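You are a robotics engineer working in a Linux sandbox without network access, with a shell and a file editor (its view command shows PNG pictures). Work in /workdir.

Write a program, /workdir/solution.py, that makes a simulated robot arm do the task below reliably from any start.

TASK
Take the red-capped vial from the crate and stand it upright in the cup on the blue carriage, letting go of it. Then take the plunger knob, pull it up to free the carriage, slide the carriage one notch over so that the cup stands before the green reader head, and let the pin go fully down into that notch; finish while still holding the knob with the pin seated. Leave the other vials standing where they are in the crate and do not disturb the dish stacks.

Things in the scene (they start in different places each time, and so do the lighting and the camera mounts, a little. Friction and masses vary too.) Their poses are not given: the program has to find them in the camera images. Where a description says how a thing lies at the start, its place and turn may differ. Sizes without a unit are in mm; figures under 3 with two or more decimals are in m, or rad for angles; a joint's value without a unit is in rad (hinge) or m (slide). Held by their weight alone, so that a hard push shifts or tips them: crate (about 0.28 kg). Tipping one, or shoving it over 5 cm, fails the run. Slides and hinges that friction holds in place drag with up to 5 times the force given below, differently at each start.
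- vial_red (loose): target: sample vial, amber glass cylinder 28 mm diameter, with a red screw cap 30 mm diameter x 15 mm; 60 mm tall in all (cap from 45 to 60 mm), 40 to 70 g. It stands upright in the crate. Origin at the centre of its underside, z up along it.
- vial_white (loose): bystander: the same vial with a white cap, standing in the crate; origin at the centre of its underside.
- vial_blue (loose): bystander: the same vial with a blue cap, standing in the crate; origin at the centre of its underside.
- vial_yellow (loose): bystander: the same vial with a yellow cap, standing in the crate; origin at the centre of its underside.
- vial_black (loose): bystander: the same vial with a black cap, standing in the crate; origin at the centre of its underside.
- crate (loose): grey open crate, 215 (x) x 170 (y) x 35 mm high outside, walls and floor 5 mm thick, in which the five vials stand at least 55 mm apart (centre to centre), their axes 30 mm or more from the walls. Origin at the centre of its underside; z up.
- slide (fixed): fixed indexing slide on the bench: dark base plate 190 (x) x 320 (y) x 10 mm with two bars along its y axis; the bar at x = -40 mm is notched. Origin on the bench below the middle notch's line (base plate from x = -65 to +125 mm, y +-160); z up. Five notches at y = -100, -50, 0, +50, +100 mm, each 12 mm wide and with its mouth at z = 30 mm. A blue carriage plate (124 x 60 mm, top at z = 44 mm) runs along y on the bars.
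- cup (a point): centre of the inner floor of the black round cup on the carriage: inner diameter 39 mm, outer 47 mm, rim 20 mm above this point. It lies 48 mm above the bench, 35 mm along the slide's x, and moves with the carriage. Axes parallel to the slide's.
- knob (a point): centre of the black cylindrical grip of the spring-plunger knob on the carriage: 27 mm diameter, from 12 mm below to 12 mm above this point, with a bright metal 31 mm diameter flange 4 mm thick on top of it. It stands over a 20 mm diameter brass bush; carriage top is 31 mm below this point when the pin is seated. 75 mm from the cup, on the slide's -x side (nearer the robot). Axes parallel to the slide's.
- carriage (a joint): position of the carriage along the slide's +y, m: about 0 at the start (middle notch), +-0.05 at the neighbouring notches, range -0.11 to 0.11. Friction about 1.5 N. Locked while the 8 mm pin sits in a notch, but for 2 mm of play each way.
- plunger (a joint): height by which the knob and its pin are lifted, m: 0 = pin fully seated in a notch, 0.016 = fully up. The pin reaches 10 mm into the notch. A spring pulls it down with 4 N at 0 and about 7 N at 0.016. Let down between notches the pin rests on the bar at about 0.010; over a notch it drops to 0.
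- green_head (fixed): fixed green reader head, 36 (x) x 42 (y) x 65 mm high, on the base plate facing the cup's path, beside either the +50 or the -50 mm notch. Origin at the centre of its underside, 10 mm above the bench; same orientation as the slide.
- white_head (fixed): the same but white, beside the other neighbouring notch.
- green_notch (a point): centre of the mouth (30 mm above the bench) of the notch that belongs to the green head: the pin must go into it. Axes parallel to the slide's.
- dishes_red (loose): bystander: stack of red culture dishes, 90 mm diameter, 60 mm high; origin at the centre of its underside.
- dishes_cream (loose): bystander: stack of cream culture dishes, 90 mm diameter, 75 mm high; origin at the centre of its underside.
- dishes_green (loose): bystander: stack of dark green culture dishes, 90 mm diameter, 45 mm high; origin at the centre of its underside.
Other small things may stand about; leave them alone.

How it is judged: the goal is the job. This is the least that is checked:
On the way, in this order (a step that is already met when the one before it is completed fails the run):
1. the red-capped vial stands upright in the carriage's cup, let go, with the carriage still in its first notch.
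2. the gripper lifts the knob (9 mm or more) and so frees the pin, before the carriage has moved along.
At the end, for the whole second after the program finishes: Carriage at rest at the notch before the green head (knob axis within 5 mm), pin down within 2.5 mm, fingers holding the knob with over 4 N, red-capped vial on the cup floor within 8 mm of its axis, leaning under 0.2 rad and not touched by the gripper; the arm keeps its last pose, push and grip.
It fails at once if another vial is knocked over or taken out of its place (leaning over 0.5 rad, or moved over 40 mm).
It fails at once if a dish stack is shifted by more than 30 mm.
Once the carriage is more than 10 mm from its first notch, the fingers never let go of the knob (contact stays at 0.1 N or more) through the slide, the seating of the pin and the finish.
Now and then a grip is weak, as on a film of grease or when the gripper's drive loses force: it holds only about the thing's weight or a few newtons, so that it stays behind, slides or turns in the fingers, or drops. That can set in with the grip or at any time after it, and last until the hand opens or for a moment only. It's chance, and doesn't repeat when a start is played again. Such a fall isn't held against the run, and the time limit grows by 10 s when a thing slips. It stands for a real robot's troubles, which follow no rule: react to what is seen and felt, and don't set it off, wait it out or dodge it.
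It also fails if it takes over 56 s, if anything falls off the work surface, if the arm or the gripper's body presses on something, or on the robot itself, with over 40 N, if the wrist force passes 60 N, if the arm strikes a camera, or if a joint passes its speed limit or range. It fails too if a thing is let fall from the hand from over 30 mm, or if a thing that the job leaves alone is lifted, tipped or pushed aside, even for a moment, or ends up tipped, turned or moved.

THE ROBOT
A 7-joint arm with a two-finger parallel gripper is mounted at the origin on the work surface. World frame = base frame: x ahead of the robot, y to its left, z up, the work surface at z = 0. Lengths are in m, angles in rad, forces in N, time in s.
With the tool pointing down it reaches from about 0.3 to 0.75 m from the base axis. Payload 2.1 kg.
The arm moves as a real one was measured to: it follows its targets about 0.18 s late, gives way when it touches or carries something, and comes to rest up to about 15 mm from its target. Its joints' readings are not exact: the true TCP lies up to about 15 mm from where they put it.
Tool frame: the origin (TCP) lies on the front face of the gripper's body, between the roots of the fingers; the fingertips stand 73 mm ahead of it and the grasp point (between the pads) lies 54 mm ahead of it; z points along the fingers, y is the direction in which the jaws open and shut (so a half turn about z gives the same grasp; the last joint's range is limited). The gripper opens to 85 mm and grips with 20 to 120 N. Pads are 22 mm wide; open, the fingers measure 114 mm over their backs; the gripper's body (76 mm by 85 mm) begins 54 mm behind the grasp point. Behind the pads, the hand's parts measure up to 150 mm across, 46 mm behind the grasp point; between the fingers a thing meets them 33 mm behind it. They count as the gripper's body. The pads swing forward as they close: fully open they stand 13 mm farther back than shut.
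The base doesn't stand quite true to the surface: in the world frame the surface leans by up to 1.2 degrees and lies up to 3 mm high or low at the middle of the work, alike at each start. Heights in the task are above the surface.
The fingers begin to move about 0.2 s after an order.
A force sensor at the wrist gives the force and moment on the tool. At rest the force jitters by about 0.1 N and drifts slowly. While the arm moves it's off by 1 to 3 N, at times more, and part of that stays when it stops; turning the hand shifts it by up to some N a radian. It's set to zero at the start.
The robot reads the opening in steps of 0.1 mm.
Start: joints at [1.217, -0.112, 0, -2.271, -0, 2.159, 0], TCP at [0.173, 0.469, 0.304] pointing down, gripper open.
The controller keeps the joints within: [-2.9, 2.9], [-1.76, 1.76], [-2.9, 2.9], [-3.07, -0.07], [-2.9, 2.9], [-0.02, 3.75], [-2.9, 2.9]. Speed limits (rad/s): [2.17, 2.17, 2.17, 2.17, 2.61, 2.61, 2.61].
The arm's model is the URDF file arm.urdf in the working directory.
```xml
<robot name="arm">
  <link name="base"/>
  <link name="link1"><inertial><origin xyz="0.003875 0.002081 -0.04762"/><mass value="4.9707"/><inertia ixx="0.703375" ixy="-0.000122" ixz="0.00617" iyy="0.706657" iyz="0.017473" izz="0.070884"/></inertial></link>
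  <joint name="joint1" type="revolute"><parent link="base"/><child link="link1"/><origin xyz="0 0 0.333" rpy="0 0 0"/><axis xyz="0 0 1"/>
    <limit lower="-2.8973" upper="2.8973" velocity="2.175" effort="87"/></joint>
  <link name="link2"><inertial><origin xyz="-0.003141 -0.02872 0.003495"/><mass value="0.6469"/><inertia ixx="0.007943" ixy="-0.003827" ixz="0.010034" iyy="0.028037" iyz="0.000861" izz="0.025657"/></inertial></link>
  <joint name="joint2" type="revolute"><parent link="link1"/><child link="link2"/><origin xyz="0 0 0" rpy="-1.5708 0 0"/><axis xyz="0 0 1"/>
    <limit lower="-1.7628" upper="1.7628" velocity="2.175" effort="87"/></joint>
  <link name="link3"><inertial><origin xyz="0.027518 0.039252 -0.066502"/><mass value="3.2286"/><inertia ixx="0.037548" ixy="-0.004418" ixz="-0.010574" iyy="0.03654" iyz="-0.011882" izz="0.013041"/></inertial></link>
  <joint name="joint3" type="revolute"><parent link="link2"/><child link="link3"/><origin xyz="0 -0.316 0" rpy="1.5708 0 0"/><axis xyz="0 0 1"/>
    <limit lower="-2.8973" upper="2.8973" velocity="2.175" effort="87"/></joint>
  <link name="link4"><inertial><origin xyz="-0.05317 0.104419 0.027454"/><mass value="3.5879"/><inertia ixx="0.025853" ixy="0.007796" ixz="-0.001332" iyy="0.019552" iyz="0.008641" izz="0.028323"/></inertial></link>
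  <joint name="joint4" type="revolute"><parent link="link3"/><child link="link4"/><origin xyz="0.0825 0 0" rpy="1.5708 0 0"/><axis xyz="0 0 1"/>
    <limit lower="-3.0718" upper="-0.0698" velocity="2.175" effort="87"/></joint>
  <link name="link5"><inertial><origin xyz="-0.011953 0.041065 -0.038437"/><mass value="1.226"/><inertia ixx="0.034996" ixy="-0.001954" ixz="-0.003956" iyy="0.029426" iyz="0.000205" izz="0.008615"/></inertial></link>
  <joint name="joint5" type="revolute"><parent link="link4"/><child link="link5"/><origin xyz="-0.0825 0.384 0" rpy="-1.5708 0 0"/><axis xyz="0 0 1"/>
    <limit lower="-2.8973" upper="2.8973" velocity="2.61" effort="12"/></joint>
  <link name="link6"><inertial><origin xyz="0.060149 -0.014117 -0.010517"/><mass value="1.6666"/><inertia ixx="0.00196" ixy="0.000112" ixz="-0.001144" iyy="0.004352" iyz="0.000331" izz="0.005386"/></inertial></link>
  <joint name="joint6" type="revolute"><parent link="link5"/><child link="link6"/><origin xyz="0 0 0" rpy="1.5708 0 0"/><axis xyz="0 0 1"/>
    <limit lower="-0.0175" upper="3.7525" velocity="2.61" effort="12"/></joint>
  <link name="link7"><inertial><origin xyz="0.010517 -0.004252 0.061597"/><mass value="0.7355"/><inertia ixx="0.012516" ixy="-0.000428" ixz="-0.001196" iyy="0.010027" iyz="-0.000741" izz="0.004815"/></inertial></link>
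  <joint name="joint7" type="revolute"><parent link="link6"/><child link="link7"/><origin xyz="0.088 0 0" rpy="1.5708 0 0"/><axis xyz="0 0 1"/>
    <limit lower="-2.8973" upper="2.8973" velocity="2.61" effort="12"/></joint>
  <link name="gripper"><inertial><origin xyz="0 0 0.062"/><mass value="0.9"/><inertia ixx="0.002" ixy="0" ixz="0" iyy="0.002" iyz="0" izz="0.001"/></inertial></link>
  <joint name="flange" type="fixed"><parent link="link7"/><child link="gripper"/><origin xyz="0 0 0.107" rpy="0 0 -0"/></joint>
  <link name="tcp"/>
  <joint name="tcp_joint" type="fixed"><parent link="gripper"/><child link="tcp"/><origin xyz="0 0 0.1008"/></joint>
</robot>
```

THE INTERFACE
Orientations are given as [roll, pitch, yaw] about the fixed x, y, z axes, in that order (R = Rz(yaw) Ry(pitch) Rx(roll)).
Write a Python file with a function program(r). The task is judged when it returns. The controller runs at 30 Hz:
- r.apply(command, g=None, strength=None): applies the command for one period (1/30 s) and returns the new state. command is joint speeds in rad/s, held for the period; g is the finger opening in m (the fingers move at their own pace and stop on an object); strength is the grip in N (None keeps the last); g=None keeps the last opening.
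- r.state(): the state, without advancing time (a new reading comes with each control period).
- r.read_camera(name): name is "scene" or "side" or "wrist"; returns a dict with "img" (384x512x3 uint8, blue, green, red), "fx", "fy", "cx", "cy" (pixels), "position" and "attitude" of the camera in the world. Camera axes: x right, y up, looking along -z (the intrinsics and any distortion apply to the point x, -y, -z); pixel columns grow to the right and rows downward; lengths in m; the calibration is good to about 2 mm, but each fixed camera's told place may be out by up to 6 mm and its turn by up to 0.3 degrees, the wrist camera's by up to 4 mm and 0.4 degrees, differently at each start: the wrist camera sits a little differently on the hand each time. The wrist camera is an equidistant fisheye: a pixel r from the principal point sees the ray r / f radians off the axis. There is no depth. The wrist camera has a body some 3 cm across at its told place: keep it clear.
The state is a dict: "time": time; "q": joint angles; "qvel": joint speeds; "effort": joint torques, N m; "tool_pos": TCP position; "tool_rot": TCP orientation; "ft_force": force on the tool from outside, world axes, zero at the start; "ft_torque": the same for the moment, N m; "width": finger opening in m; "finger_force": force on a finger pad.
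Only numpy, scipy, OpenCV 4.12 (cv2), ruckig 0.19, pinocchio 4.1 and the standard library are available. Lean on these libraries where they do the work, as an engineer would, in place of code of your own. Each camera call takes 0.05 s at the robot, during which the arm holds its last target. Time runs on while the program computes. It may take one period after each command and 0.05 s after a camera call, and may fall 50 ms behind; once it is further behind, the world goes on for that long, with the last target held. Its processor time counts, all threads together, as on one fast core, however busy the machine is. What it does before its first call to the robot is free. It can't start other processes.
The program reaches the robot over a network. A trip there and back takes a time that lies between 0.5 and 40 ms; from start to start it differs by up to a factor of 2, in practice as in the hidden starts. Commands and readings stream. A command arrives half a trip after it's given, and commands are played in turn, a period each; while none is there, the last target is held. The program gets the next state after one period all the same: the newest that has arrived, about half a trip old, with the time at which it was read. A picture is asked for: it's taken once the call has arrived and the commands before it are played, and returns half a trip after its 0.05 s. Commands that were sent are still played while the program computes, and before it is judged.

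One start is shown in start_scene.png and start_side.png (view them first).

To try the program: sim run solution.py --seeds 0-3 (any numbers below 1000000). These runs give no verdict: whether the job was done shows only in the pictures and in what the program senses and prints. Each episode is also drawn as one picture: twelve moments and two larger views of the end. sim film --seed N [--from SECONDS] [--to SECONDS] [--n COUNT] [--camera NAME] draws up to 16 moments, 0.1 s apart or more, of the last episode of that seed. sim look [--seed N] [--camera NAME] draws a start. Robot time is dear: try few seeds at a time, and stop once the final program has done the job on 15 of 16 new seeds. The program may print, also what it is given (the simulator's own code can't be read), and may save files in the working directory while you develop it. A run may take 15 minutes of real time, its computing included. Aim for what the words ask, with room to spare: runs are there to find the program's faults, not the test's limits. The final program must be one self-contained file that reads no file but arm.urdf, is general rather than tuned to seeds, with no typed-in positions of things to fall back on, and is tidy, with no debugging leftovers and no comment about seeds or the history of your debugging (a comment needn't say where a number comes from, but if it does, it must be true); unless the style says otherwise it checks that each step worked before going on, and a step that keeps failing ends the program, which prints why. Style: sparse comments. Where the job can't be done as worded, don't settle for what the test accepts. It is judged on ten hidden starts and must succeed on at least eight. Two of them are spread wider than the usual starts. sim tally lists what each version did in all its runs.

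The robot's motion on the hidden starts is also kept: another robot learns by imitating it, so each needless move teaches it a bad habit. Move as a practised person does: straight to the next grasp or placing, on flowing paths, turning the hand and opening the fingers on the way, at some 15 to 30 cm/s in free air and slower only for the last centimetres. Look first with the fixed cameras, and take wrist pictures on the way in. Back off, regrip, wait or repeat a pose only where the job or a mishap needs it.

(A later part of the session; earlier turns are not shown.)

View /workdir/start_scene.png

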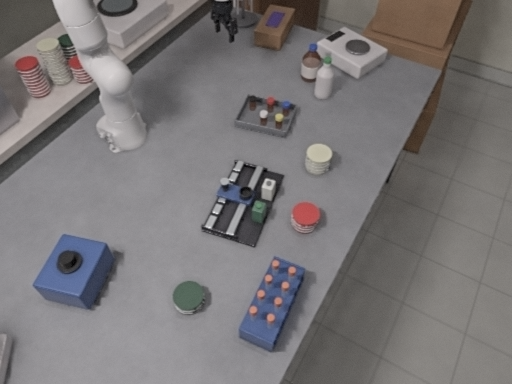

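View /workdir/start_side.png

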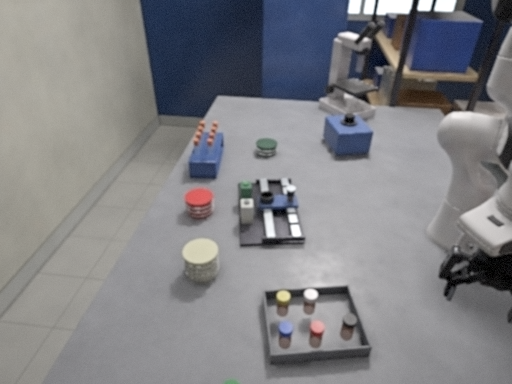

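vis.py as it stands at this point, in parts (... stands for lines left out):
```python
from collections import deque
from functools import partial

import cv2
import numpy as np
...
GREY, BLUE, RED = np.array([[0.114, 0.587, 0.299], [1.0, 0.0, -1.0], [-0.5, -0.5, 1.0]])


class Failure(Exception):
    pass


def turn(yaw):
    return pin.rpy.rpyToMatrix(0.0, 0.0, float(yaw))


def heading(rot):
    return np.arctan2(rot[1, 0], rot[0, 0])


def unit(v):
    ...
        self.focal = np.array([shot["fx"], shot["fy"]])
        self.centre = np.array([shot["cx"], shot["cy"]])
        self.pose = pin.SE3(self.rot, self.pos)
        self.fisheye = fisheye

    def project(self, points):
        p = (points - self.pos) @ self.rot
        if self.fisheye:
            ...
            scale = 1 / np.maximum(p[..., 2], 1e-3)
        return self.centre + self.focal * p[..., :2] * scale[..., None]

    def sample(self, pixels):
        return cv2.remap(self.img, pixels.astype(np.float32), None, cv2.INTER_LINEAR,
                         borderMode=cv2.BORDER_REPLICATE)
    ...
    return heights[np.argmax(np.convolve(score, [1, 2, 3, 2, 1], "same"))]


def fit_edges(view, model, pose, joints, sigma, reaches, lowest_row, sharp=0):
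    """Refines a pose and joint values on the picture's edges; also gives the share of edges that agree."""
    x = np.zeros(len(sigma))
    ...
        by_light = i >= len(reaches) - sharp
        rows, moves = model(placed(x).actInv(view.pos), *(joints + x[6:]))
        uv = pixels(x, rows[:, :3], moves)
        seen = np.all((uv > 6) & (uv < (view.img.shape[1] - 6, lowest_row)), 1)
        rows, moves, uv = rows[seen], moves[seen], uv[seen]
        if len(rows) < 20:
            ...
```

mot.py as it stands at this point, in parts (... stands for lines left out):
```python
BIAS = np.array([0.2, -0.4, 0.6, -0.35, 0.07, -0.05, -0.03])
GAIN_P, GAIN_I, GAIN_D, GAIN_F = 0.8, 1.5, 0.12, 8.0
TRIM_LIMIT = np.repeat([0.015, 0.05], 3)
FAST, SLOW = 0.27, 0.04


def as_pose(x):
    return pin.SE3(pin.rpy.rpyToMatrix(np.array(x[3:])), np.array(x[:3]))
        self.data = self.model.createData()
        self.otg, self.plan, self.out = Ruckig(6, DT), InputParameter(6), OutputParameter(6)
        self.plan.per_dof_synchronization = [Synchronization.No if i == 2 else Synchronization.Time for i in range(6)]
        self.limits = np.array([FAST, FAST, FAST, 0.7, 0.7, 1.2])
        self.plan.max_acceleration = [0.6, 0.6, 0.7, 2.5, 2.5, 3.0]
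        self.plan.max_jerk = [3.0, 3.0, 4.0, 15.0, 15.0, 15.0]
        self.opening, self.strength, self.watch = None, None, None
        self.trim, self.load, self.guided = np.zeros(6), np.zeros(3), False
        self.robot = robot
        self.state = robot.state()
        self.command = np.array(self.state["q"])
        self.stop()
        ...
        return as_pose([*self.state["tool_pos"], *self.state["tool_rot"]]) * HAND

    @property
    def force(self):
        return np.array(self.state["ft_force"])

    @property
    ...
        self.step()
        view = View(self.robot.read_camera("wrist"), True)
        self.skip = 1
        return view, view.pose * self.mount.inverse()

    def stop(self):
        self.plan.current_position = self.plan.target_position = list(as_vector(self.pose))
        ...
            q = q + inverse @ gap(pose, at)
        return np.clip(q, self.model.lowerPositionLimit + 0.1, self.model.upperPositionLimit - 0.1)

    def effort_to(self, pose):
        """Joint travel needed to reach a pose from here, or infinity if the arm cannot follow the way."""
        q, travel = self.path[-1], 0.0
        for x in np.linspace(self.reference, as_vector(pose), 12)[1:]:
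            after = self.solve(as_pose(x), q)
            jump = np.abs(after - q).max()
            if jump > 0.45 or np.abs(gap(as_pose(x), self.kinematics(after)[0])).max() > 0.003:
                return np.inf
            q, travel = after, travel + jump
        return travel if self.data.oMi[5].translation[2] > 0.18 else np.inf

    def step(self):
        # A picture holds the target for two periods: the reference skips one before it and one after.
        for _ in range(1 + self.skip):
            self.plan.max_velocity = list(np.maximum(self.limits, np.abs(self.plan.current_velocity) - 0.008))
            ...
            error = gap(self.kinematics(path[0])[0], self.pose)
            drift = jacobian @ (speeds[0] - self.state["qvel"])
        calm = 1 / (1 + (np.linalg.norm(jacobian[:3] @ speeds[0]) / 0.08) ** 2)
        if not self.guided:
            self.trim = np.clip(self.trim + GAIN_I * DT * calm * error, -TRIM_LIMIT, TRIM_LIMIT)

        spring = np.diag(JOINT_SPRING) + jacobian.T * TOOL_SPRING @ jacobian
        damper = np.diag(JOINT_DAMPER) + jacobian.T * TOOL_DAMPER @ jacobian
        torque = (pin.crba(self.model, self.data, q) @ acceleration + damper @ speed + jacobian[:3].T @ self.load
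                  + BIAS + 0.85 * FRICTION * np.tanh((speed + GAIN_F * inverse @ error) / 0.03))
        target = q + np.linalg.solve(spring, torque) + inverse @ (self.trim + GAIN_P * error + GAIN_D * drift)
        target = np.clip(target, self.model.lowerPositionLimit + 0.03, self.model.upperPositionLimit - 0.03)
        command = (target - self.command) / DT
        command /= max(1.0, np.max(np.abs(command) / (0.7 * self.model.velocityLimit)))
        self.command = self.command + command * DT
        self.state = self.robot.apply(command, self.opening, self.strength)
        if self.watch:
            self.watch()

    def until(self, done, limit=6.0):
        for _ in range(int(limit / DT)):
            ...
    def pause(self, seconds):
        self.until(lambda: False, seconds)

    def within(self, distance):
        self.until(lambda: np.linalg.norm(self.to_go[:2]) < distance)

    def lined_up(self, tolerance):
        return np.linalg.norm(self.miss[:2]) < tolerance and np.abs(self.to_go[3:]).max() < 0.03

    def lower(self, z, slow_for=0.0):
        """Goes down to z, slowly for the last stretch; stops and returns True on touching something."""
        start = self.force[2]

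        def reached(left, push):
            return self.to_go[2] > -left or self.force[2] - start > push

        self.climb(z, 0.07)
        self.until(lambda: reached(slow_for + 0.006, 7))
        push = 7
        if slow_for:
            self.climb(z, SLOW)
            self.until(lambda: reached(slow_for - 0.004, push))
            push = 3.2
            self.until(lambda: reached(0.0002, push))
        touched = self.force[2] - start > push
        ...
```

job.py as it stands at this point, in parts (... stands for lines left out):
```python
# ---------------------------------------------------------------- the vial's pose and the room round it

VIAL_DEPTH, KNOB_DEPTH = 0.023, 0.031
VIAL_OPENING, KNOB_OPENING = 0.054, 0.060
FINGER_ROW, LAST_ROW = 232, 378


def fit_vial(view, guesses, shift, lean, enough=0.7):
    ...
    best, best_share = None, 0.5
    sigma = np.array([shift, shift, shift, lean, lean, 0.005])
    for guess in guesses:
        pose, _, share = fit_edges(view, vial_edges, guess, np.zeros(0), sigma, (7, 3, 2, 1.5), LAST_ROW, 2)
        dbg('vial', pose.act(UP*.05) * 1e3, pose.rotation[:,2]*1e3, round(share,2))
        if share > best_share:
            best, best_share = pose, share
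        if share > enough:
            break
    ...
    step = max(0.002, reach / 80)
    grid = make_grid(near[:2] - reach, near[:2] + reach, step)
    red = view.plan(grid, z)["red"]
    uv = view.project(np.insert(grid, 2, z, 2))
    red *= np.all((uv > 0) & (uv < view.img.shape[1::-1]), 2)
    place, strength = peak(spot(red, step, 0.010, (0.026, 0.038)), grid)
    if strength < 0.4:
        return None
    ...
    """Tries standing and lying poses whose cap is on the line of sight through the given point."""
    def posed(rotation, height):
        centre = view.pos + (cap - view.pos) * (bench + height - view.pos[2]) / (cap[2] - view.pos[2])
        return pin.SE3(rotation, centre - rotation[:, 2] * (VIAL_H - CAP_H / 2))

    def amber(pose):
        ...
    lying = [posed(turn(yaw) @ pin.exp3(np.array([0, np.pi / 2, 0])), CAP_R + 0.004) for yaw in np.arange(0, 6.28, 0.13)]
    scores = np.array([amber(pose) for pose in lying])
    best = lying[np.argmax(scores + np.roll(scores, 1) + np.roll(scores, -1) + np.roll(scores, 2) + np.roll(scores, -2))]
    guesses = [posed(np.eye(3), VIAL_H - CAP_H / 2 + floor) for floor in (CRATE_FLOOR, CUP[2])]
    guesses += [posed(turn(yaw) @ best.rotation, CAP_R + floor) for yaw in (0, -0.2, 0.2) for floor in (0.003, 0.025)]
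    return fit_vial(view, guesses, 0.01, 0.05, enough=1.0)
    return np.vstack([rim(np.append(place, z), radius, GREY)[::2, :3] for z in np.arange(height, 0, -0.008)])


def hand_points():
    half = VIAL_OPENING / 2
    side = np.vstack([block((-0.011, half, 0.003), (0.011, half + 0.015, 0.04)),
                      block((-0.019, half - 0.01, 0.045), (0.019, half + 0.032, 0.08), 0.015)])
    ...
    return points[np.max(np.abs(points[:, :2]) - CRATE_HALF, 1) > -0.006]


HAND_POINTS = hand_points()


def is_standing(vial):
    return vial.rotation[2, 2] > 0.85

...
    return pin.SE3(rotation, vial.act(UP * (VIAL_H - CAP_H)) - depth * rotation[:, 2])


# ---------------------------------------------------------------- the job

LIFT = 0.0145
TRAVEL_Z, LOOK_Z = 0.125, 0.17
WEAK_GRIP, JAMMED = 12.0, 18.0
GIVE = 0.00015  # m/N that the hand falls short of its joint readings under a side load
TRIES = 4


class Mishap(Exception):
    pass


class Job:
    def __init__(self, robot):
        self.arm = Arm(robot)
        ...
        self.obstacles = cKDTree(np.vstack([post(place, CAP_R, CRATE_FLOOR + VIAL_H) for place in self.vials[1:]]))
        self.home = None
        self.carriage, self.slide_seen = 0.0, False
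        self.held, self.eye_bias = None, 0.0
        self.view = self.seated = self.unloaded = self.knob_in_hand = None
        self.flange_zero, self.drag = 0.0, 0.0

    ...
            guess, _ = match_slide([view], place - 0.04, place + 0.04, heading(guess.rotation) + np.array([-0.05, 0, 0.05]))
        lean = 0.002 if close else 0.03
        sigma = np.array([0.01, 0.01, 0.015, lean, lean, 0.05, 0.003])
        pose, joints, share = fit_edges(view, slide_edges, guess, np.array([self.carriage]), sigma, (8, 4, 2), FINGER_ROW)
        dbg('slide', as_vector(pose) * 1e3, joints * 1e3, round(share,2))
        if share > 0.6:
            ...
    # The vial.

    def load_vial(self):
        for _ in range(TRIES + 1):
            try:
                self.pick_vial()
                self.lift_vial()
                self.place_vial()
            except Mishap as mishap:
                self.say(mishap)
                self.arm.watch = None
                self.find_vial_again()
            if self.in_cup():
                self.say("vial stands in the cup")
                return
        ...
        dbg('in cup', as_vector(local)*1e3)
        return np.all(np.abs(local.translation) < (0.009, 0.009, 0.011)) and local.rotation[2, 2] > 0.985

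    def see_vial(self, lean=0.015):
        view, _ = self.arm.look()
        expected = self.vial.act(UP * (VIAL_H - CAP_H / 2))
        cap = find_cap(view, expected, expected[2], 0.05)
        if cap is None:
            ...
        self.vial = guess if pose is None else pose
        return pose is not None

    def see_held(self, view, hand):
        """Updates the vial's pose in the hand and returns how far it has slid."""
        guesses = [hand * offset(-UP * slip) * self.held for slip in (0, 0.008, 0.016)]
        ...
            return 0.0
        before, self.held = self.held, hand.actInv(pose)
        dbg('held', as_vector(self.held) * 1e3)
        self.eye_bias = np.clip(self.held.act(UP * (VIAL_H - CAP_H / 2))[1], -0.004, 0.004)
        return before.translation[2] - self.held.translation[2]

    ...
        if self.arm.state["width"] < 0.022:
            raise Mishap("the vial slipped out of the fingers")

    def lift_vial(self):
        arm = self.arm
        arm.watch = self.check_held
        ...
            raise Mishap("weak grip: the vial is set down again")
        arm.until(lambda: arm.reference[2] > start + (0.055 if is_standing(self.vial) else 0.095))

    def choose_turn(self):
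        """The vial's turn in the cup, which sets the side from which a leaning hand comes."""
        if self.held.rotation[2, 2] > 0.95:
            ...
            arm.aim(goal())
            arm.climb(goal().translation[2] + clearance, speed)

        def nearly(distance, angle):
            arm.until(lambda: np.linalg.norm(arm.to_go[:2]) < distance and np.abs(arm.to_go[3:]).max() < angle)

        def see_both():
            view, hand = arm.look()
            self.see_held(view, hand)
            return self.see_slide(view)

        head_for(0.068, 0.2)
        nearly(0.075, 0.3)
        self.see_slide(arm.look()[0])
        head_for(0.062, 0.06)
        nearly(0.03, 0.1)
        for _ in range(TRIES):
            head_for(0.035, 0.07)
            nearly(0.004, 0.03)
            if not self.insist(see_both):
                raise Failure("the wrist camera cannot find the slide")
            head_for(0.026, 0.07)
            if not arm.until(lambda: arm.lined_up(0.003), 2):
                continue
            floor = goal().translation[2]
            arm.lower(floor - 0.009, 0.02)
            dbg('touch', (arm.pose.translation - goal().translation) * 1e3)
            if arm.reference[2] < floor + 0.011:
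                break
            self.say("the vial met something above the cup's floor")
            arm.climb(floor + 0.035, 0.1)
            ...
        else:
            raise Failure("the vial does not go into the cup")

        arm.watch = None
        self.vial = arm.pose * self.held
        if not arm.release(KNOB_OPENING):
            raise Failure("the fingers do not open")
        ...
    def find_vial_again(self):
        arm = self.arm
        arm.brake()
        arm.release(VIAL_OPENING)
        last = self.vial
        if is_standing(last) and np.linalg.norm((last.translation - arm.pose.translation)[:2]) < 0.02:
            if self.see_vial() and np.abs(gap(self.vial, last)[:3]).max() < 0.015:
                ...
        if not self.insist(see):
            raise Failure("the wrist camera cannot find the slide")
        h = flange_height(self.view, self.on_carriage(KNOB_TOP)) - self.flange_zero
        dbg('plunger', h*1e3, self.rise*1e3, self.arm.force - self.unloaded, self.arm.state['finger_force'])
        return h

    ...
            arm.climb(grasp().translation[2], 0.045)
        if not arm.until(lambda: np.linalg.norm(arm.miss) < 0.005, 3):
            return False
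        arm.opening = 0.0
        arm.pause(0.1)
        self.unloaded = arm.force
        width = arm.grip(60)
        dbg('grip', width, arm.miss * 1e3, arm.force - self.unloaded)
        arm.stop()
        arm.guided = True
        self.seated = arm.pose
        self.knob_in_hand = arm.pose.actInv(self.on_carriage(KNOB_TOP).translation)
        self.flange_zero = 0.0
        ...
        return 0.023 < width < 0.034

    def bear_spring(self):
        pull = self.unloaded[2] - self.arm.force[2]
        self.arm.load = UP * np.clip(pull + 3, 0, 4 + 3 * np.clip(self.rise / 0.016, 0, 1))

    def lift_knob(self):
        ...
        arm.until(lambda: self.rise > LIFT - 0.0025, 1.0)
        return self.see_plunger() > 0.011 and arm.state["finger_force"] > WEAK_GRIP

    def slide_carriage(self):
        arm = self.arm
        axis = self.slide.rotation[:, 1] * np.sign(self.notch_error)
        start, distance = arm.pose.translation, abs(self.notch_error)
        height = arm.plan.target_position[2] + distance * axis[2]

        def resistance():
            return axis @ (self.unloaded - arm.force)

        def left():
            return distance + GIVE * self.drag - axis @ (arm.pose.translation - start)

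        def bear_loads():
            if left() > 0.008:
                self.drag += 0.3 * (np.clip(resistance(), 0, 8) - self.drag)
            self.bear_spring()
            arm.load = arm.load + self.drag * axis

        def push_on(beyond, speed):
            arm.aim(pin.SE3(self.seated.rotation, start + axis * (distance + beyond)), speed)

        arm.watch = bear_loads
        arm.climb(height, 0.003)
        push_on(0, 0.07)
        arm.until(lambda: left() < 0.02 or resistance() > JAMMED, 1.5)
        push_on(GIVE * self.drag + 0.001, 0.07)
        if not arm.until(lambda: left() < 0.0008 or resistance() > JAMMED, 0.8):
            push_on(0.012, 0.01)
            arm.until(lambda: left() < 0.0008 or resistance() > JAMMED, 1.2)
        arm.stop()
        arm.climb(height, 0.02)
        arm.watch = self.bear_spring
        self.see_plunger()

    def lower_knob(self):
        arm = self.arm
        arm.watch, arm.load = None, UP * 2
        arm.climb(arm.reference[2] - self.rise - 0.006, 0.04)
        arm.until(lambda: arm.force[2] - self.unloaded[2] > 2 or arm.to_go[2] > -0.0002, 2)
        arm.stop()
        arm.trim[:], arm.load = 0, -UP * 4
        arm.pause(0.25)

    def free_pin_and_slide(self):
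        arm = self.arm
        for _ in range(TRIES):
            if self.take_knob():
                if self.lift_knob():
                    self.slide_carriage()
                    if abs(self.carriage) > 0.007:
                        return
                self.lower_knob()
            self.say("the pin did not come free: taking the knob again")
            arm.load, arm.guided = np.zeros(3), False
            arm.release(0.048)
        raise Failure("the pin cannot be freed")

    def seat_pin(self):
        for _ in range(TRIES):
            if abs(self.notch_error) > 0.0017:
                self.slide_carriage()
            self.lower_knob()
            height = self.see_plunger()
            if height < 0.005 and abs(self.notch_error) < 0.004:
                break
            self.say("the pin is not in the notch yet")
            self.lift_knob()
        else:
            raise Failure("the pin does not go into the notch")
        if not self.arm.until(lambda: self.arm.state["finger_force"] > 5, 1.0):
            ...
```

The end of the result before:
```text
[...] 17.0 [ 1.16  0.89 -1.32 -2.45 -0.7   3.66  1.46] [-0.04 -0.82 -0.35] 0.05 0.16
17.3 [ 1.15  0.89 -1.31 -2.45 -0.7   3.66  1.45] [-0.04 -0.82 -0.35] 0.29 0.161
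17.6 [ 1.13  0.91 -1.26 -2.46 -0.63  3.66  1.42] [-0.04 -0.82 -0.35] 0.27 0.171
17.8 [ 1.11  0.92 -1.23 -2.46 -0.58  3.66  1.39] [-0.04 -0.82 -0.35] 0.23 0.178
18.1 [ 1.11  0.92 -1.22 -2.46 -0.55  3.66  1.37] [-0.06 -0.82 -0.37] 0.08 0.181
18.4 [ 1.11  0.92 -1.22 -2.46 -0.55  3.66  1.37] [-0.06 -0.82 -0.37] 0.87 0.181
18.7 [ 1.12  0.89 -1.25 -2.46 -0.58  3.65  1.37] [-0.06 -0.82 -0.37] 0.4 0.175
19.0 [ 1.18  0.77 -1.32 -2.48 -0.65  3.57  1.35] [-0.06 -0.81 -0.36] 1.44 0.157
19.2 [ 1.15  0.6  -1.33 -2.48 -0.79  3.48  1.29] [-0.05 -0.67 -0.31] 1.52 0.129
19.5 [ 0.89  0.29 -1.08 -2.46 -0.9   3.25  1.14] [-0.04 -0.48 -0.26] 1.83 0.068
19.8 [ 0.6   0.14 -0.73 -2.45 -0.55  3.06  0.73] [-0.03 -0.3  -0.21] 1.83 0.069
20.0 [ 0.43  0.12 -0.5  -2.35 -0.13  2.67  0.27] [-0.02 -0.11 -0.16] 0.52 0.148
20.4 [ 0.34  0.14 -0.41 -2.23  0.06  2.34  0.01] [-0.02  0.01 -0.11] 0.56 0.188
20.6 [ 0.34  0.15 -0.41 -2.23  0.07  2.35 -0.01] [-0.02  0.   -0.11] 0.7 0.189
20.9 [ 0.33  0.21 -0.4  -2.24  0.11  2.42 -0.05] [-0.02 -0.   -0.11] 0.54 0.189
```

```bash
cd /workdir; python3 - <<'E'
def sub(s,a,b):
    assert a in s,a
    return s.replace(a,b)
def cut(s,a,b,new):
    i=s.index(a);j=s.index(b,i);return s[:i]+new+s[j:]
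s=open('vis.py').read()
s=sub(s,'''class Failure(Exception):
    pass
''','''class Failure(Exception):
    """Ends the program."""


class Mishap(Exception):
    """Something went wrong that another try may put right."""


class Bump(Mishap):
    pass
''')
s=sub(s,"        self.fisheye = fisheye\n","        self.fisheye = fisheye\n        self.fingertips = None\n")
s=sub(s,"    def sample(self",'''    def shows(self, pixels):
        """Which pixels are in the picture and clear of the gripper."""
        clear = np.all((pixels > 6) & (pixels < np.array(self.img.shape[1::-1]) - 6), -1)
        if self.fingertips is not None:
            (left, row), (right, _) = self.fingertips
            u, v = pixels[..., 0], pixels[..., 1]
            clear &= (v < row - 6) | ((u > left + 5) & (u < right - 3) & (v < row + 85))
        return clear

    def sample(self''')
s=sub(s,"reaches, lowest_row, sharp=0","reaches, sharp=0")
s=sub(s,"np.all((uv > 6) & (uv < (view.img.shape[1] - 6, lowest_row)), 1)","view.shows(uv)")
s=sub(s,"from collections import deque","from collections import deque, namedtuple")
open('vis.py','w').write(s)

s=open('mot.py').read()
s=sub(s,"        return view, view.pose * self.mount.inverse()\n",'''        hand, half = view.pose * self.mount.inverse(), self.state["width"] / 2
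        view.fingertips = view.project(np.array([hand.act(np.array([-0.011, y, 0.0])) for y in (-half, half)]))
        return view, hand
''')
s=cut(s,"    def effort_to","    def step",'''    def effort_to(self, pose):
        """Joint travel needed to reach a pose from here; infinite if the way nears a limit or a singularity."""
        q, travel = self.path[-1], 0.0
        for x in np.linspace(self.reference, as_vector(pose), 12)[1:]:
            after = self.solve(as_pose(x), q)
            at, jacobian, _ = self.kinematics(after)
            margin = np.minimum(after - self.model.lowerPositionLimit, self.model.upperPositionLimit - after).min()
            if np.abs(gap(as_pose(x), at)).max() > 0.003 or margin < 0.15 or np.linalg.norm(jacobian, -2) < 0.1:
                return np.inf
            q, travel = after, travel + np.abs(after - q).max()
        return travel if self.data.oMi[5].translation[2] > 0.18 else np.inf

''')
s=sub(s,'''        if self.watch:
            self.watch()
''','''        if not self.guided:
            self.feel()
        if self.watch:
            self.watch()

    def feel(self):
        """Follows the force sensor's drift in free air and stops at anything hard."""
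        push = np.linalg.norm(self.push)
        self.unloaded = self.unloaded + (0.06 if push < 3 else 0.015) * self.push
        self.pressed = self.pressed + 1 if push > BUMP else 0
        if self.pressed == 3:
            self.stop()
            self.trim[:] = 0
            raise Bump("the hand met something")
''')
s=sub(s,'''    def force(self):
        return np.array(self.state["ft_force"])''','''    def push(self):
        return self.state["ft_force"] - self.unloaded''')
s=sub(s,"        self.robot = robot\n","        self.unloaded, self.pressed = np.zeros(3), 0\n        self.robot = robot\n")
s=sub(s,"FAST, SLOW = 0.27, 0.04\n","FAST, SLOW = 0.27, 0.04\nBUMP = 12.0\n")
s=cut(s,"    def lower(","    def grip(",'''    def lower(self, z, slow_for=0.0):
        """Goes down to z, slowly for the last stretch; stops and returns True on touching something."""
        stages = [(0.07, slow_for + 0.006, 6.0)]
        if slow_for:
            stages += [(SLOW, slow_for - 0.003, 6.0), (SLOW, 0.0002, 3.0)]
        for speed, left, limit in stages:
            self.climb(z, speed)
            self.until(lambda: self.to_go[2] > -left or self.push[2] > limit)
            if self.push[2] > limit:
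                self.stop()
                return True
        return False

''')
s=sub(s,"    def within(self, distance):\n        self.until(lambda: np.linalg.norm(self.to_go[:2]) < distance)","    def within(self, distance, angle):\n        self.until(lambda: np.linalg.norm(self.to_go[:2]) < distance and np.abs(self.to_go[3:]).max() < angle)")
s=sub(s,"[FAST, FAST, FAST, 0.7, 0.7, 1.2]","[FAST, FAST, FAST, 0.6, 0.6, 1.1]")
s=sub(s,"self.to_go[3:]).max() < 0.03","gap(as_pose(self.plan.target_position), self.pose)[3:]).max() < 0.04")
open('mot.py','w').write(s)

s=open('job.py').read()
s=sub(s,"FINGER_ROW, LAST_ROW = 232, 378\n",'''# A grasp gives the hand's pose from the vial's; with some the vial can be stood up, with others only moved.
Grasp = namedtuple("Grasp", "pose opening width stands_up")
''')
s=sub(s,"(7, 3, 2, 1.5), LAST_ROW, 2)","(7, 3, 2, 1.5), 2)").replace(", FINGER_ROW)",")")
s=sub(s,"        if share > best_share:\n","        if np.linalg.norm(pose.act(CAP) - guess.act(CAP)) > 0.008 + 2 * shift:\n            continue\n        if share > best_share:\n")
s=s.replace("UP * (VIAL_H - CAP_H / 2)","CAP").replace("rotation[:, 2] * (VIAL_H - CAP_H / 2)","rotation @ CAP").replace("VIAL_H - CAP_H / 2 + floor","CAP[2] + floor")
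s=sub(s,"VIAL_DEPTH, KNOB_DEPTH = 0.023, 0.031\n","CAP = UP * (VIAL_H - CAP_H / 2)\nVIAL_DEPTH, KNOB_DEPTH = 0.023, 0.031\n")
s=sub(s,'''    uv = view.project(np.insert(grid, 2, z, 2))
    red *= np.all((uv > 0) & (uv < view.img.shape[1::-1]), 2)
''','''    uv = view.project(np.insert(grid, 2, z, 2))
    red *= np.all((uv > 0) & (uv < view.img.shape[1::-1]), 2)
''')
s=sub(s,"def hand_points():\n    half = VIAL_OPENING / 2","@cache\ndef hand_points(opening):\n    half = opening / 2")
s=sub(s,"HAND_POINTS = hand_points()\n\n\n","")
s=sub(s,'''

# ---------------------------------------------------------------- the job
''','''

def grasp_from_above(vial, yaw, along, aside):
    axis = vial.rotation[:, 2]
    level = turn(np.arctan2(axis[1], axis[0]))
    return pin.SE3(level @ turn(yaw), vial.act(UP * along) + level @ (0, aside, -0.009))


def lying_grasps():
    """Grasps for a lying vial, the most useful first."""
    for opening, lean, flip in product((VIAL_OPENING, 0.044), (0.8, 0.6, 0.4), (0, np.pi)):
        yield Grasp(partial(grasp_lying, lean=lean, flip=flip), opening, 2 * CAP_R, True)
    for along, yaw in product((0.03, 0.045, 0.014), (0, np.pi)):
        yield Grasp(partial(grasp_from_above, yaw=yaw, along=along, aside=0), 0.044, 2 * VIAL_R, False)
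    for aside, yaw in product((0, -0.005, 0.005), (-np.pi / 2, np.pi / 2)):
        yield Grasp(partial(grasp_from_above, yaw=yaw, along=VIAL_H / 2, aside=aside), 0.076, VIAL_H, False)


# ---------------------------------------------------------------- the job
''')
s=sub(s,'''class Mishap(Exception):
    pass


''','')
s=sub(s,"self.held, self.eye_bias = None, 0.0","self.grasp, self.held, self.eye_bias = None, None, 0.0")
s=sub(s,"self.view = self.seated = self.unloaded = self.knob_in_hand = None","self.view = self.seated = self.knob_in_hand = None")
s=sub(s,'''        for _ in range(TRIES + 1):
            try:
                self.pick_vial()
                self.lift_vial()
                self.place_vial()
            except Mishap as mishap:
                self.say(mishap)
                self.arm.watch = None
                self.find_vial_again()
''','''        lost = False
        for _ in range(TRIES + 2):
            try:
                if lost:
                    self.find_vial_again()
                if not self.in_cup():
                    self.pick_vial()
                    self.lift_vial()
                    if self.grasp.stands_up:
                        self.place_vial()
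                    else:
                        self.lay_vial_in_the_open()
            except Mishap as mishap:
                self.say(mishap)
                self.arm.watch, lost = None, True
                continue
            lost = True
''')
s=cut(s,"    def see_vial(","    def see_held",'''    def spot_vial(self):
        """Moves the vial's estimate onto the red patch in a new wrist picture, which it returns."""
        view, _ = self.arm.look()
        expected = self.vial.act(CAP)
        cap = find_cap(view, expected, expected[2], 0.05)
        if cap is None:
            return None
        self.vial = offset(cap - expected) * self.vial
        return view

    def see_vial(self):
        before = self.vial
        view = self.spot_vial()
        if view is None:
            return False
        guesses = [self.vial, before] if is_standing(before) else [before, self.vial]
        pose = fit_vial(view, guesses, 0.01 if self.home is None else 0.005, 0.015)
        self.vial = before if pose is None else pose
        return pose is not None

''')
s=sub(s,"        self.eye_bias = np.clip(","        if self.grasp.stands_up:\n            self.eye_bias = np.clip(")
s=cut(s,"    def room(","    def lift_vial",'''    def room(self, pose, opening=VIAL_OPENING):
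        points = moved(pose, hand_points(opening))
        return min(0.02, self.obstacles.query(points[points[:, 2] < 0.15], distance_upper_bound=0.02)[0].min())

    def choose_grasp(self):
        if is_standing(self.vial):
            handy = heading(self.slide.rotation if self.home is None else self.arm.pose.rotation)
            yaw = max(np.clip(handy, -0.8, 0.8) + np.arange(-1.5, 1.6, 0.1),
                      key=lambda y: self.room(grasp_standing(self.vial, y)) - 0.004 * abs(y - handy))
            return Grasp(partial(grasp_standing, yaw=yaw), VIAL_OPENING, 2 * CAP_R, True)
        options = [(self.room(g.pose(self.vial), g.opening), g) for g in lying_grasps()]
        options = [(room, g) for room, g in options if room > 0.0025 and np.isfinite(self.arm.effort_to(g.pose(self.vial)))]
        dbg([(round(room*1e3,1),g.opening,g.pose.keywords) for room,g in options])
        if not options:
            raise Failure("there is no room for the fingers round the fallen vial")
        return max(options, key=lambda option: min(option[0], 0.007))[1]

    def pick_vial(self):
        arm = self.arm
        self.grasp, standing = self.choose_grasp(), is_standing(self.vial)
        arm.opening = self.grasp.opening

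        def goal():
            return self.grasp.pose(self.vial)

        def head_for(clearance, speed):
            arm.aim(goal())
            arm.climb(goal().translation[2] + clearance, speed)

        away = gap(goal(), arm.pose)
        if np.linalg.norm(away[:2]) > 0.006 or np.linalg.norm(away[3:]) > 0.15 or away[2] < -0.08:
            if arm.reference[2] < TRAVEL_Z - 0.02:
                arm.climb(TRAVEL_Z, 0.2)
                arm.until(lambda: arm.to_go[2] < 0.03)
            head_for(max(0.085, TRAVEL_Z - goal().translation[2]), 0.055)
            arm.within(0.025, 0.1)
            if self.home is None:
                self.spot_vial()
            head_for(0.047 if standing else 0.07, 0.11)
            arm.until(lambda: arm.to_go[2] > -0.03 and np.linalg.norm(arm.to_go[:2]) < 0.005)
            for _ in range(2):
                if not self.insist(self.see_vial):
                    raise Mishap("the vial is not where it was seen")
                arm.aim(goal())
                if np.linalg.norm(arm.to_go[:2]) < 0.009:
                    break
                arm.within(0.003, 0.1)
        head_for(min(0.03 if standing else 0.06, arm.reference[2] - goal().translation[2]), 0.1)
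        if not arm.until(lambda: arm.lined_up(0.004 if standing else 0.0015), 3):
            raise Mishap("the hand does not settle over the vial")
        if self.home is None:
            self.home = self.vial.translation.copy()

        z = goal().translation[2]
        if standing:
            blocked = arm.lower(z)
        else:
            # The fingertips feel for the surface, then leave room to swing forward.
            arm.lower(z - 0.009, 0.06)
            blocked = arm.reference[2] > z + 0.008
            arm.climb(arm.reference[2] + 0.005, SLOW)
        if blocked:
            raise Mishap("the fingers met something on the way down")
        width = arm.grip(40)
        dbg('grip', width, arm.miss * 1e3)
        if abs(width - self.grasp.width) > 0.006:
            raise Mishap("the fingers did not close on the vial")
        self.held = arm.pose.actInv(self.vial)
        if standing:
            self.held = self.held * pin.SE3(turn(-heading(self.held.rotation)), np.zeros(3))
        dbg('held', as_vector(self.held) * 1e3)

    def check_held(self):
        if self.arm.state["width"] < self.grasp.width - 0.008:
            raise Mishap("the vial slipped out of the fingers")

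''')
s=sub(s,"    def choose_turn",'''    def lay_vial_in_the_open(self):
        """Lays a vial that was hemmed in on free bench, its cap away from the robot if the wrist allows."""
        arm = self.arm
        here = arm.pose * self.held
        low, high = sorted((self.slide.translation[1], self.home[1]))
        places = np.insert(make_grid((0.32, low), (0.65, high), 0.02).reshape(-1, 2), 2, CAP_R, 1)
        merit = np.minimum(self.obstacles.query(places)[0], 0.12) - 0.1 * np.linalg.norm(places - here.translation, axis=1)
        place = places[np.argmax(merit)] + UP * (self.home[2] - CRATE_FLOOR)
        axis = here.rotation[:, 2]
        outward = np.arctan2(place[1], place[0]) - np.arctan2(axis[1], axis[0])
        for extra in 0, 0.6, -0.6, 1.2, -1.2, -outward:
            rotation = turn(outward + extra) @ here.rotation
            goal = pin.SE3(rotation, place - rotation[:, 2] * VIAL_H / 2) * self.held.inverse()
            if np.isfinite(arm.effort_to(goal)):
                break
        arm.aim(goal)
        arm.within(0.02, 0.1)
        arm.climb(goal.translation[2] + 0.03, 0.15)
        arm.until(lambda: arm.to_go[2] > -0.025)
        arm.lower(goal.translation[2] - 0.015, 0.035)
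        arm.watch = None
        self.vial = arm.pose * self.held
        arm.release(self.grasp.width + 0.022)

    def choose_turn''')
s=cut(s,"        def nearly(","        def see_both","")
s=cut(s,"        head_for(0.068, 0.2)","        arm.watch = None\n        self.vial = arm.pose * self.held\n        if not",'''        def insert():
            head_for(0.068, 0.2)
            arm.within(0.075, 0.2)
            self.see_slide(arm.look()[0])
            head_for(0.062, 0.06)
            arm.within(0.03, 0.08)
            head_for(0.035, 0.07)
            arm.within(0.004, 0.03)
            if not self.insist(see_both):
                raise Failure("the wrist camera cannot find the slide")
            head_for(0.026, 0.07)
            if not arm.until(lambda: arm.lined_up(0.003), 2):
                return False
            arm.lower(goal().translation[2] - 0.009, 0.02)
            dbg('touch', (arm.pose.translation - goal().translation) * 1e3)
            return arm.reference[2] < goal().translation[2] + 0.011

        for _ in range(TRIES):
            with suppress(Bump):
                if insert():
                    break
            self.say("the vial did not reach the cup's floor")
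            arm.climb(arm.reference[2] + 0.04, 0.12)
            arm.until(lambda: arm.to_go[2] < 0.015)
        else:
            raise Failure("the vial does not go into the cup")

''')
s=sub(s,"        arm.release(VIAL_OPENING)\n        last","        arm.release(self.grasp.opening)\n        last")
s=sub(s,"        arm.opening = 0.0\n        arm.pause(0.1)\n        self.unloaded = arm.force\n","        arm.guided = True\n")
s=sub(s,"        arm.stop()\n        arm.guided = True\n","        arm.stop()\n")
s=s.replace("self.arm.force - self.unloaded","self.arm.push").replace("arm.force - self.unloaded","arm.push")
s=sub(s,'''        pull = self.unloaded[2] - self.arm.force[2]
        self.arm.load = UP * np.clip(pull + 3,''','''        self.arm.load = UP * np.clip(3 - self.arm.push[2],''')
s=cut(s,"    def slide_carriage","    def free_pin",'''    def slide_carriage(self):
        arm = self.arm
        axis = self.slide.rotation[:, 1] * np.sign(self.notch_error)
        start, distance = arm.pose.translation, abs(self.notch_error)
        height = arm.plan.target_position[2] + distance * axis[2]

        def left():
            return distance + GIVE * self.drag - axis @ (arm.pose.translation - start)

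        def jammed():
            return -axis @ arm.push > JAMMED

        def bear_loads():
            if left() > 0.008:
                self.drag += 0.3 * (np.clip(-axis @ arm.push, 0, 8) - self.drag)
            self.bear_spring()
            arm.load = arm.load + 0.9 * self.drag * axis

        def push_on(beyond, speed):
            arm.aim(pin.SE3(self.seated.rotation, start + axis * (distance + beyond)), speed)

        arm.watch = bear_loads
        arm.climb(height, 0.003)
        if distance > 0.008:
            push_on(0, 0.07)
            arm.until(lambda: left() < 0.012 or jammed(), 1.5)
            push_on(GIVE * self.drag, 0.03)
            arm.until(lambda: left() < 0.0015 or jammed() or np.linalg.norm(arm.to_go[:2]) < 0.0002, 1.0)
        if left() > 0.0015 and not jammed():
            push_on(0.015, 0.01)
            arm.until(lambda: left() < 0.0008 or jammed(), 1.5)
        arm.stop()
        arm.climb(height, 0.02)
        arm.watch = self.bear_spring
        self.see_plunger()

    def lower_knob(self):
        arm = self.arm
        arm.watch, arm.load = None, UP * 2
        arm.climb(arm.reference[2] - self.rise - 0.006, 0.04)
        felt = deque([0.0] * 2, 2)

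        def rests():
            felt.append(arm.push[2])
            return min(felt) > 2

        arm.until(rests, 0.9)
        arm.stop()
        arm.trim[:], arm.load = 0, -UP * 4
        arm.pause(0.2)

''')
s=cut(s,"        for _ in range(TRIES):\n            if self.take_knob","        raise Failure(\"the pin cannot",'''        for _ in range(TRIES):
            with suppress(Bump):
                if self.take_knob():
                    if self.lift_knob():
                        self.slide_carriage()
                        if abs(self.carriage) > 0.007:
                            return
                    self.lower_knob()
            self.say("the pin did not come free: taking the knob again")
            arm.load = np.zeros(3)
            arm.release(KNOB_OPENING - 0.01)
            arm.guided = False
''')
s=sub(s,'''            if abs(self.notch_error) > 0.0017:
                self.slide_carriage()
            self.lower_knob()
            height = self.see_plunger()
            if height < 0.005 and abs(self.notch_error) < 0.004:
                break
            self.say("the pin is not in the notch yet")
            self.lift_knob()
''','''            if abs(self.notch_error) > 0.0017 and height > 0.007:
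                self.slide_carriage()
            self.lower_knob()
            height = self.see_plunger()
            resting = self.arm.push[2] > 0.5
            if height < (0.004 if resting else 0.0015) and abs(self.notch_error) < 0.004:
                break
            self.say("the pin is not seated yet")
            if height > 0.007:
                self.lift_knob()
''')
s=sub(s,"    def seat_pin(self):\n","    def seat_pin(self):\n        height = LIFT\n")
open('job.py','w').write(s)
s=open('vis.py').read()
s=sub(s,"from functools import partial\n","from contextlib import suppress\nfrom functools import cache, partial\nfrom itertools import product\n")
open('vis.py','w').write(s)
E
. mk.sh; mk 25 60; sim run dev.py --seeds 5-9
```

```text
seed 5: ran (13.6 s, 0.07 s of it while the program computed)
  peaks (forces smoothed over 0.04 s; joint_speed as a share of its limit): {'wrist_N': 10.74, 'joint_speed': 0.28}
  printed:
       0.00 in cup [-165.6  319.2  -43.     0.    -0.   120. ]
       2.49 vial [488.3 283.8  47.3] [ -9.9  16.6 999.8] 0.95
       3.79 grip 0.028665 [ 0.1  0.8 -1.1]
       3.79 held [ -0.1   0.9 -38.1   1.5   1.3   0. ]
       4.26 vial [487.8 287.2  80. ] [-10.8  19.7 999.7] 0.95
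       4.26 held [ -1.4   2.4 -35.1  -5.3   0.5  -0. ]
       5.79 slide [ 579.7  -49.6    3.2  -24.3  -26.  -114.7] [1.4] 0.94
       6.42 vial [605.4 -49.4 143.8] [ -7.4  18.4 999.8] 0.89
       6.42 held [ -1.7   2.6 -35.   -4.6   4.7  -0. ]
       6.42 slide [ 577.5  -50.5    1.9  -22.9  -12.7 -114. ] [1.] 0.96
       7.59 touch [ 0.5 -0.  -3.2]
       7.99 slide [ 577.5  -49.4    2.1  -24.   -14.9 -112.5] [1.] 0.93
       7.99 vial [613.4 -50.9  98. ] [ -4.1  28.4 999.6] 0.9
       7.99 in cup [ 1.9 -0.8 -2.6 -3.8  7.6 -2.7]
       7.99 in cup [ 1.9 -0.8 -2.6 -3.8  7.6 -2.7]
      8.0 s  vial stands in the cup
       9.46 grip 0.028455 [-1.6 -1.6 -0.3] [1.2 0.9 0.3]
       9.49 slide [ 577.6  -46.6    2.5  -23.2  -15.  -112.1] [-0.4] 0.91
       9.49 plunger -1.4999999999999944 -0.003996494979527359 [1.4 1.  0.2] 59.72070515155792
       10.09 slide [ 577.9  -46.8    2.5  -21.6  -15.2 -111.7] [-0.4] 0.96
       10.09 plunger 12.00000000000001 12.194549788552186 [ 0.1 -0.3 -6.8] 59.45696532726288
       11.39 slide [ 579.1  -46.4    3.   -22.4  -15.5 -112.4] [48.6] 1.0
       11.39 plunger 14.000000000000012 14.81083156930475 [ 1.8 -6.2 -7.3] 59.60470139980316
       12.22 slide [ 578.9  -46.3    2.9  -22.8  -15.8 -112.4] [48.6] 1.0
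       12.22 plunger 0.0 0.3813958132654361 [-3.5 -0.8  8.7] 60.442875623703
     12.2 s  pin seated, carriage +48.6 mm from the middle notch, knob held with 60 N
    log 5126
seed 6: ran (14.26 s, 0.09 s of it while the program computed)
  peaks (forces smoothed over 0.04 s; joint_speed as a share of its limit): {'wrist_N': 14.92, 'joint_speed': 0.27}
  printed:
       0.00 in cup [  8.2 417.1 -43.    0.   -0.   90. ]
       2.81 vial [598.  254.7  54.5] [-12.8  24.3 999.6] 0.92
       4.04 grip 0.028560000000000002 [-0.2  0.7 -1.2]
       4.04 held [ -0.3   0.8 -38.2   1.2   0.4   0. ]
       4.51 vial [597.2 258.8  85.8] [ -6.1  30.5 999.5] 0.79
       4.51 held [ -1.8   2.6 -36.5  -9.3   7.8  -0. ]
       6.24 slide [ 513.3 -161.8    8.9  -26.7   -6.2  -57.5] [1.3] 0.87
       6.67 vial [ 549.9 -150.8  165.5] [ -0.2  10.6 999.9] 0.86
       6.67 held [ -1.9   2.7 -36.5  -2.8   6.7  -0. ]
       6.67 slide [ 510.6 -162.2    7.3  -30.9   -4.8  -58.1] [0.5] 0.94
       7.93 touch [ 0.5  0.5 -2.7]
       8.33 slide [ 510.4 -160.4    7.5  -27.7   -2.7  -55.8] [0.8] 0.85
       8.33 vial [ 546.8 -160.3  104.2] [ -8.6  21.2 999.7] 0.91
       8.33 in cup [ 1.9 -1.  -1.4  7.  -7.  -4.3]
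       8.33 in cup [ 1.9 -1.  -1.4  7.  -7.  -4.3]
      8.3 s  vial stands in the cup
       9.77 grip 0.028245000000000003 [-1.1 -1.6 -0.3] [ 2.8  1.7 -1.1]
       9.80 slide [ 510.4 -157.1    7.4  -26.8   -2.8  -54.4] [-1.8] 0.91
       9.80 plunger -0.999999999999994 -0.0023182601884324857 [ 3.1  1.7 -1.2] 59.51319336891174
       10.43 slide [ 510.7 -157.5    7.4  -26.5   -2.9  -54.4] [-0.6] 0.89
       10.43 plunger 11.50000000000001 12.121796981117669 [ 1.1 -0.  -7.7] 59.47046756744385
       11.99 slide [ 512.3 -156.8    7.8  -27.5   -3.1  -54.8] [49.7] 0.91
       11.99 plunger 12.50000000000001 13.354789152371401 [ 0.6 -6.8 -7.2] 59.60237681865692
       12.88 slide [ 512.2 -156.6    7.8  -28.2   -3.2  -55.1] [50.3] 0.89
       12.88 plunger 0.5000000000000004 0.5608481874932207 [-3.1 -1.9  8.1] 60.515450835227966
     12.9 s  pin seated, carriage +50.3 mm from the middle notch, knob held with 61 N
    log 0313
seed 7: ran (16.92 s, 0.07 s of it while the program computed)
  peaks (forces smoothed over 0.04 s; joint_speed as a share of its limit): {'wrist_N': 12.34, 'joint_speed': 0.28}
  printed:
       0.00 in cup [-93. 299. -43.   0.  -0. 180.]
       2.62 vial [561.5 262.5  51.9] [ -8.6  12.9 999.9] 0.94
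       4.05 grip 0.028560000000000002 [-1.   0.2 -1.6]
       4.05 held [ -1.1   0.  -38.5   0.5   1.8  -0. ]
      4.6 s  the vial slipped out of the fingers
       5.12 vial [562.4 263.2  50.9] [ -9.1  10.9 999.9] 0.95
       5.12 in cup [-81.4 293.1 -47.1 -10.9  -9.1 180.1]
       5.85 vial [562.  263.1  51.9] [ -9.2  11.3 999.9] 0.91
       7.22 grip 0.028560000000000002 [-0.5  0.4 -1.6]
       7.22 held [ -0.5   0.5 -38.6   1.8   0.6  -0. ]
       7.68 vial [561.3 264.7  82.6] [-10.6  14.4 999.8] 0.97
       7.68 held [ -1.6   0.3 -36.8  -5.9   0.9  -0. ]
       9.01 slide [ 565.1  -45.4    5.7  -19.8  -19.8 -145. ] [-0.6] 0.92
       9.57 vial [591.2 -46.  154.9] [ -7.4  22.5 999.7] 0.85
       9.57 held [ -2.2   0.1 -35.9 -10.8  -1.3   0. ]
       9.57 slide [ 561.9  -46.2    4.2  -24.6   -7.8 -144.8] [-1.3] 0.98
       10.64 touch [ 0.4  0.7 -1.9]
       11.04 slide [ 561.4  -45.1    4.4  -23.2  -11.1 -143.2] [-1.4] 0.94
       11.04 vial [597.9 -49.5  99.9] [ 20.5  24.6 999.5] 0.82
       11.04 in cup [ 1.5 -0.1 -2.9 -4.1 27.9 -2.2]
       11.04 in cup [ 1.5 -0.1 -2.9 -4.1 27.9 -2.2]
     11.0 s  vial stands in the cup
       12.47 grip 0.02835 [-1.5 -3.7 -0.3] [ 2.6  4.1 -2.6]
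       12.51 slide [ 561.7  -41.6    4.6  -21.5  -11.3 -142.5] [-1.4] 1.0
       12.51 plunger -1.4999999999999944 -0.006738761427269751 [ 2.8  4.8 -2.2] 60.46414911746979
       13.13 slide [ 562.1  -41.6    4.6  -20.3  -11.5 -142. ] [-1.2] 1.0
       13.13 plunger 12.00000000000001 12.031649849313975 [ 0.9  0.4 -7. ] 60.21151900291443
       14.70 slide [ 560.7  -42.2    4.3  -18.2  -11.7 -142.2] [-50.1] 1.0
       14.70 plunger 15.000000000000014 14.37091379887247 [-0.8  7.6 -7.6] 60.263997316360474
       15.57 slide [ 560.2  -41.5    4.1  -17.3  -11.7 -141.1] [-51.] 1.0
       15.57 plunger 0.5000000000000004 -0.6049688073831208 [-4.  -0.3 10. ] 61.169525384902954
     15.6 s  pin seated, carriage -51.0 mm from the middle notch, knob held with 61 N
    log 3297
seed 8: ran (13.8 s, 0.09 s of it while the program computed)
  peaks (forces smoothed over 0.04 s; joint_speed as a share of its limit): {'wrist_N': 14.96, 'joint_speed': 0.26}
  printed:
       0.00 in cup [  22.1  330.6  -43.     0.     0.  -180. ]
       2.62 vial [513.8 159.6  50.5] [-10.6  15.3 999.8] 0.95
       3.88 grip 0.028665 [ 0.4  0.5 -1. ]
       3.88 held [  0.4   0.5 -38.    1.1   0.1  -0. ]
       4.35 vial [514.6 159.6  84.2] [-11.5  12.8 999.9] 0.88
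       4.35 held [ -0.2   0.4 -34.    2.4   1.6  -0. ]
       5.78 slide [ 510.8 -183.1    6.6  -22.1   -1.4  186.4] [0.6] 0.87
       6.18 vial [ 541.4 -164.4  160.9] [   7.4    2.7 1000. ] 0.88
       6.18 held [ -0.3   0.6 -34.3   9.8   7.7   0. ]
       6.18 slide [ 508.3 -183.     5.2  -21.7    7.9  186.4] [-0.] 0.93
       7.28 touch [ 1.1  0.9 -2.1]
       7.68 slide [ 508.3 -181.6    5.6  -20.4   11.5  187.6] [0.1] 0.86
       7.68 vial [ 545.4 -173.9  101.6] [  4.5  28.8 999.6] 0.89
       7.68 in cup [ 1.8 -1.8 -1.6 -7.  -1.8 -2.5]
       7.68 in cup [ 1.8 -1.8 -1.6 -7.  -1.8 -2.5]
      7.7 s  vial stands in the cup
       9.12 grip 0.02835 [-0.8 -1.4  0.1] [ 1.8  0.3 -0.7]
       9.16 slide [ 508.1 -179.5    5.4  -21.1   11.4  185.9] [-1.] 0.91
       9.16 plunger -1.4999999999999944 -0.008339976699051965 [ 1.9  0.8 -1.2] 59.705684781074524
       9.86 slide [ 508.2 -179.8    5.5  -21.5   11.2  186.1] [-1.] 0.89
       9.86 plunger 12.00000000000001 12.099488773916192 [ 0.7 -0.  -7.1] 59.468809962272644
       11.53 slide [ 509.4 -178.5    5.5  -22.2   11.   186.5] [49.9] 0.9
       11.53 plunger 13.00000000000001 13.339347876906066 [ 3.  -7.2 -7.2] 59.62256848812103
       12.43 slide [ 509.3 -178.4    5.4  -21.7   10.9  188.3] [50.2] 0.91
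       12.43 plunger 0.0 0.015837377770217858 [-3.  -2.3  8.4] 60.47155737876892
     12.4 s  pin seated, carriage +50.2 mm from the middle notch, knob held with 60 N
    log 9896
seed 9: ran (13.99 s, 0.07 s of it while the program computed)
  peaks (forces smoothed over 0.04 s; joint_speed as a share of its limit): {'wrist_N': 12.08, 'joint_speed': 0.27}
  printed:
       0.00 in cup [ -63.2  499.3  -43.     0.     0.  -150. ]
       2.56 vial [473.4 308.   49.7] [ -1.7  14.7 999.9] 0.91
       3.86 grip 0.028665 [ 0.3  0.8 -1.2]
       3.86 held [  0.3   0.8 -38.2   1.4   0.6  -0. ]
       4.33 vial [472.4 311.7  82.2] [ -6.4  15.8 999.9] 0.93
       4.33 held [ -0.6   3.1 -35.1  -3.7  -2.5  -0. ]
       6.36 slide [ 574.7 -190.6    7.2  -26.3   -5.4  183.1] [1.3] 0.89
       6.89 vial [ 601.  -176.3  158.7] [ -5.1  18.7 999.8] 0.83
       6.89 held [ -0.8   3.1 -34.4  -6.9  -6.6   0. ]
       6.89 slide [ 571.2 -190.8    6.6  -27.4    7.4  182.4] [0.8] 0.95
       8.09 touch [ 0.7  0.4 -2. ]
       8.49 slide [ 571.9 -189.4    7.4  -29.5    1.2  184.9] [0.2] 0.87
       8.49 vial [ 607.  -181.   104.2] [  1.1  31.3 999.5] 0.95
       8.49 in cup [ 0.7 -1.3 -1.2 -1.1  5.6 -3.6]
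       8.49 in cup [ 0.7 -1.3 -1.2 -1.1  5.6 -3.6]
      8.5 s  vial stands in the cup
       9.96 grip 0.02835 [-1.4 -1.4  0.1] [0.6 0.6 0.2]
       9.99 slide [ 571.6 -186.8    6.7  -27.4    1.   185.9] [-1.3] 0.89
       9.99 plunger -1.4999999999999944 -0.027289949109551986 [1.1 0.5 0.3] 59.56214189529419
       10.59 slide [ 571.6 -187.1    6.9  -25.8    0.8  185.8] [-1.2] 0.9
       10.59 plunger 12.50000000000001 12.163874461074315 [ 0.1 -0.6 -6.5] 59.46392118930817
       11.69 slide [ 573.3 -186.2    7.1  -25.4    0.7  185.7] [49.] 0.9
       11.69 plunger 13.00000000000001 13.226663251723883 [ 0.6 -2.8 -7. ] 59.5291131734848
       12.62 slide [ 573.2 -185.9    6.9  -26.1    0.5  185.6] [48.7] 0.9
       12.62 plunger 0.0 0.1922180998542972 [-2.7 -0.8  8.3] 60.35064160823822
     12.6 s  pin seated, carriage +48.7 mm from the middle notch, knob held with 60 N
    log 5773
seed 5 drawn, picture: /workdir/pics/film_26_5.png
seed 6 drawn, picture: /workdir/pics/film_26_6.png
seed 7 drawn, picture: /workdir/pics/film_26_7.png
seed 8 drawn, picture: /workdir/pics/film_26_8.png
seed 9 drawn, picture: /workdir/pics/film_26_9.png
5 run
```

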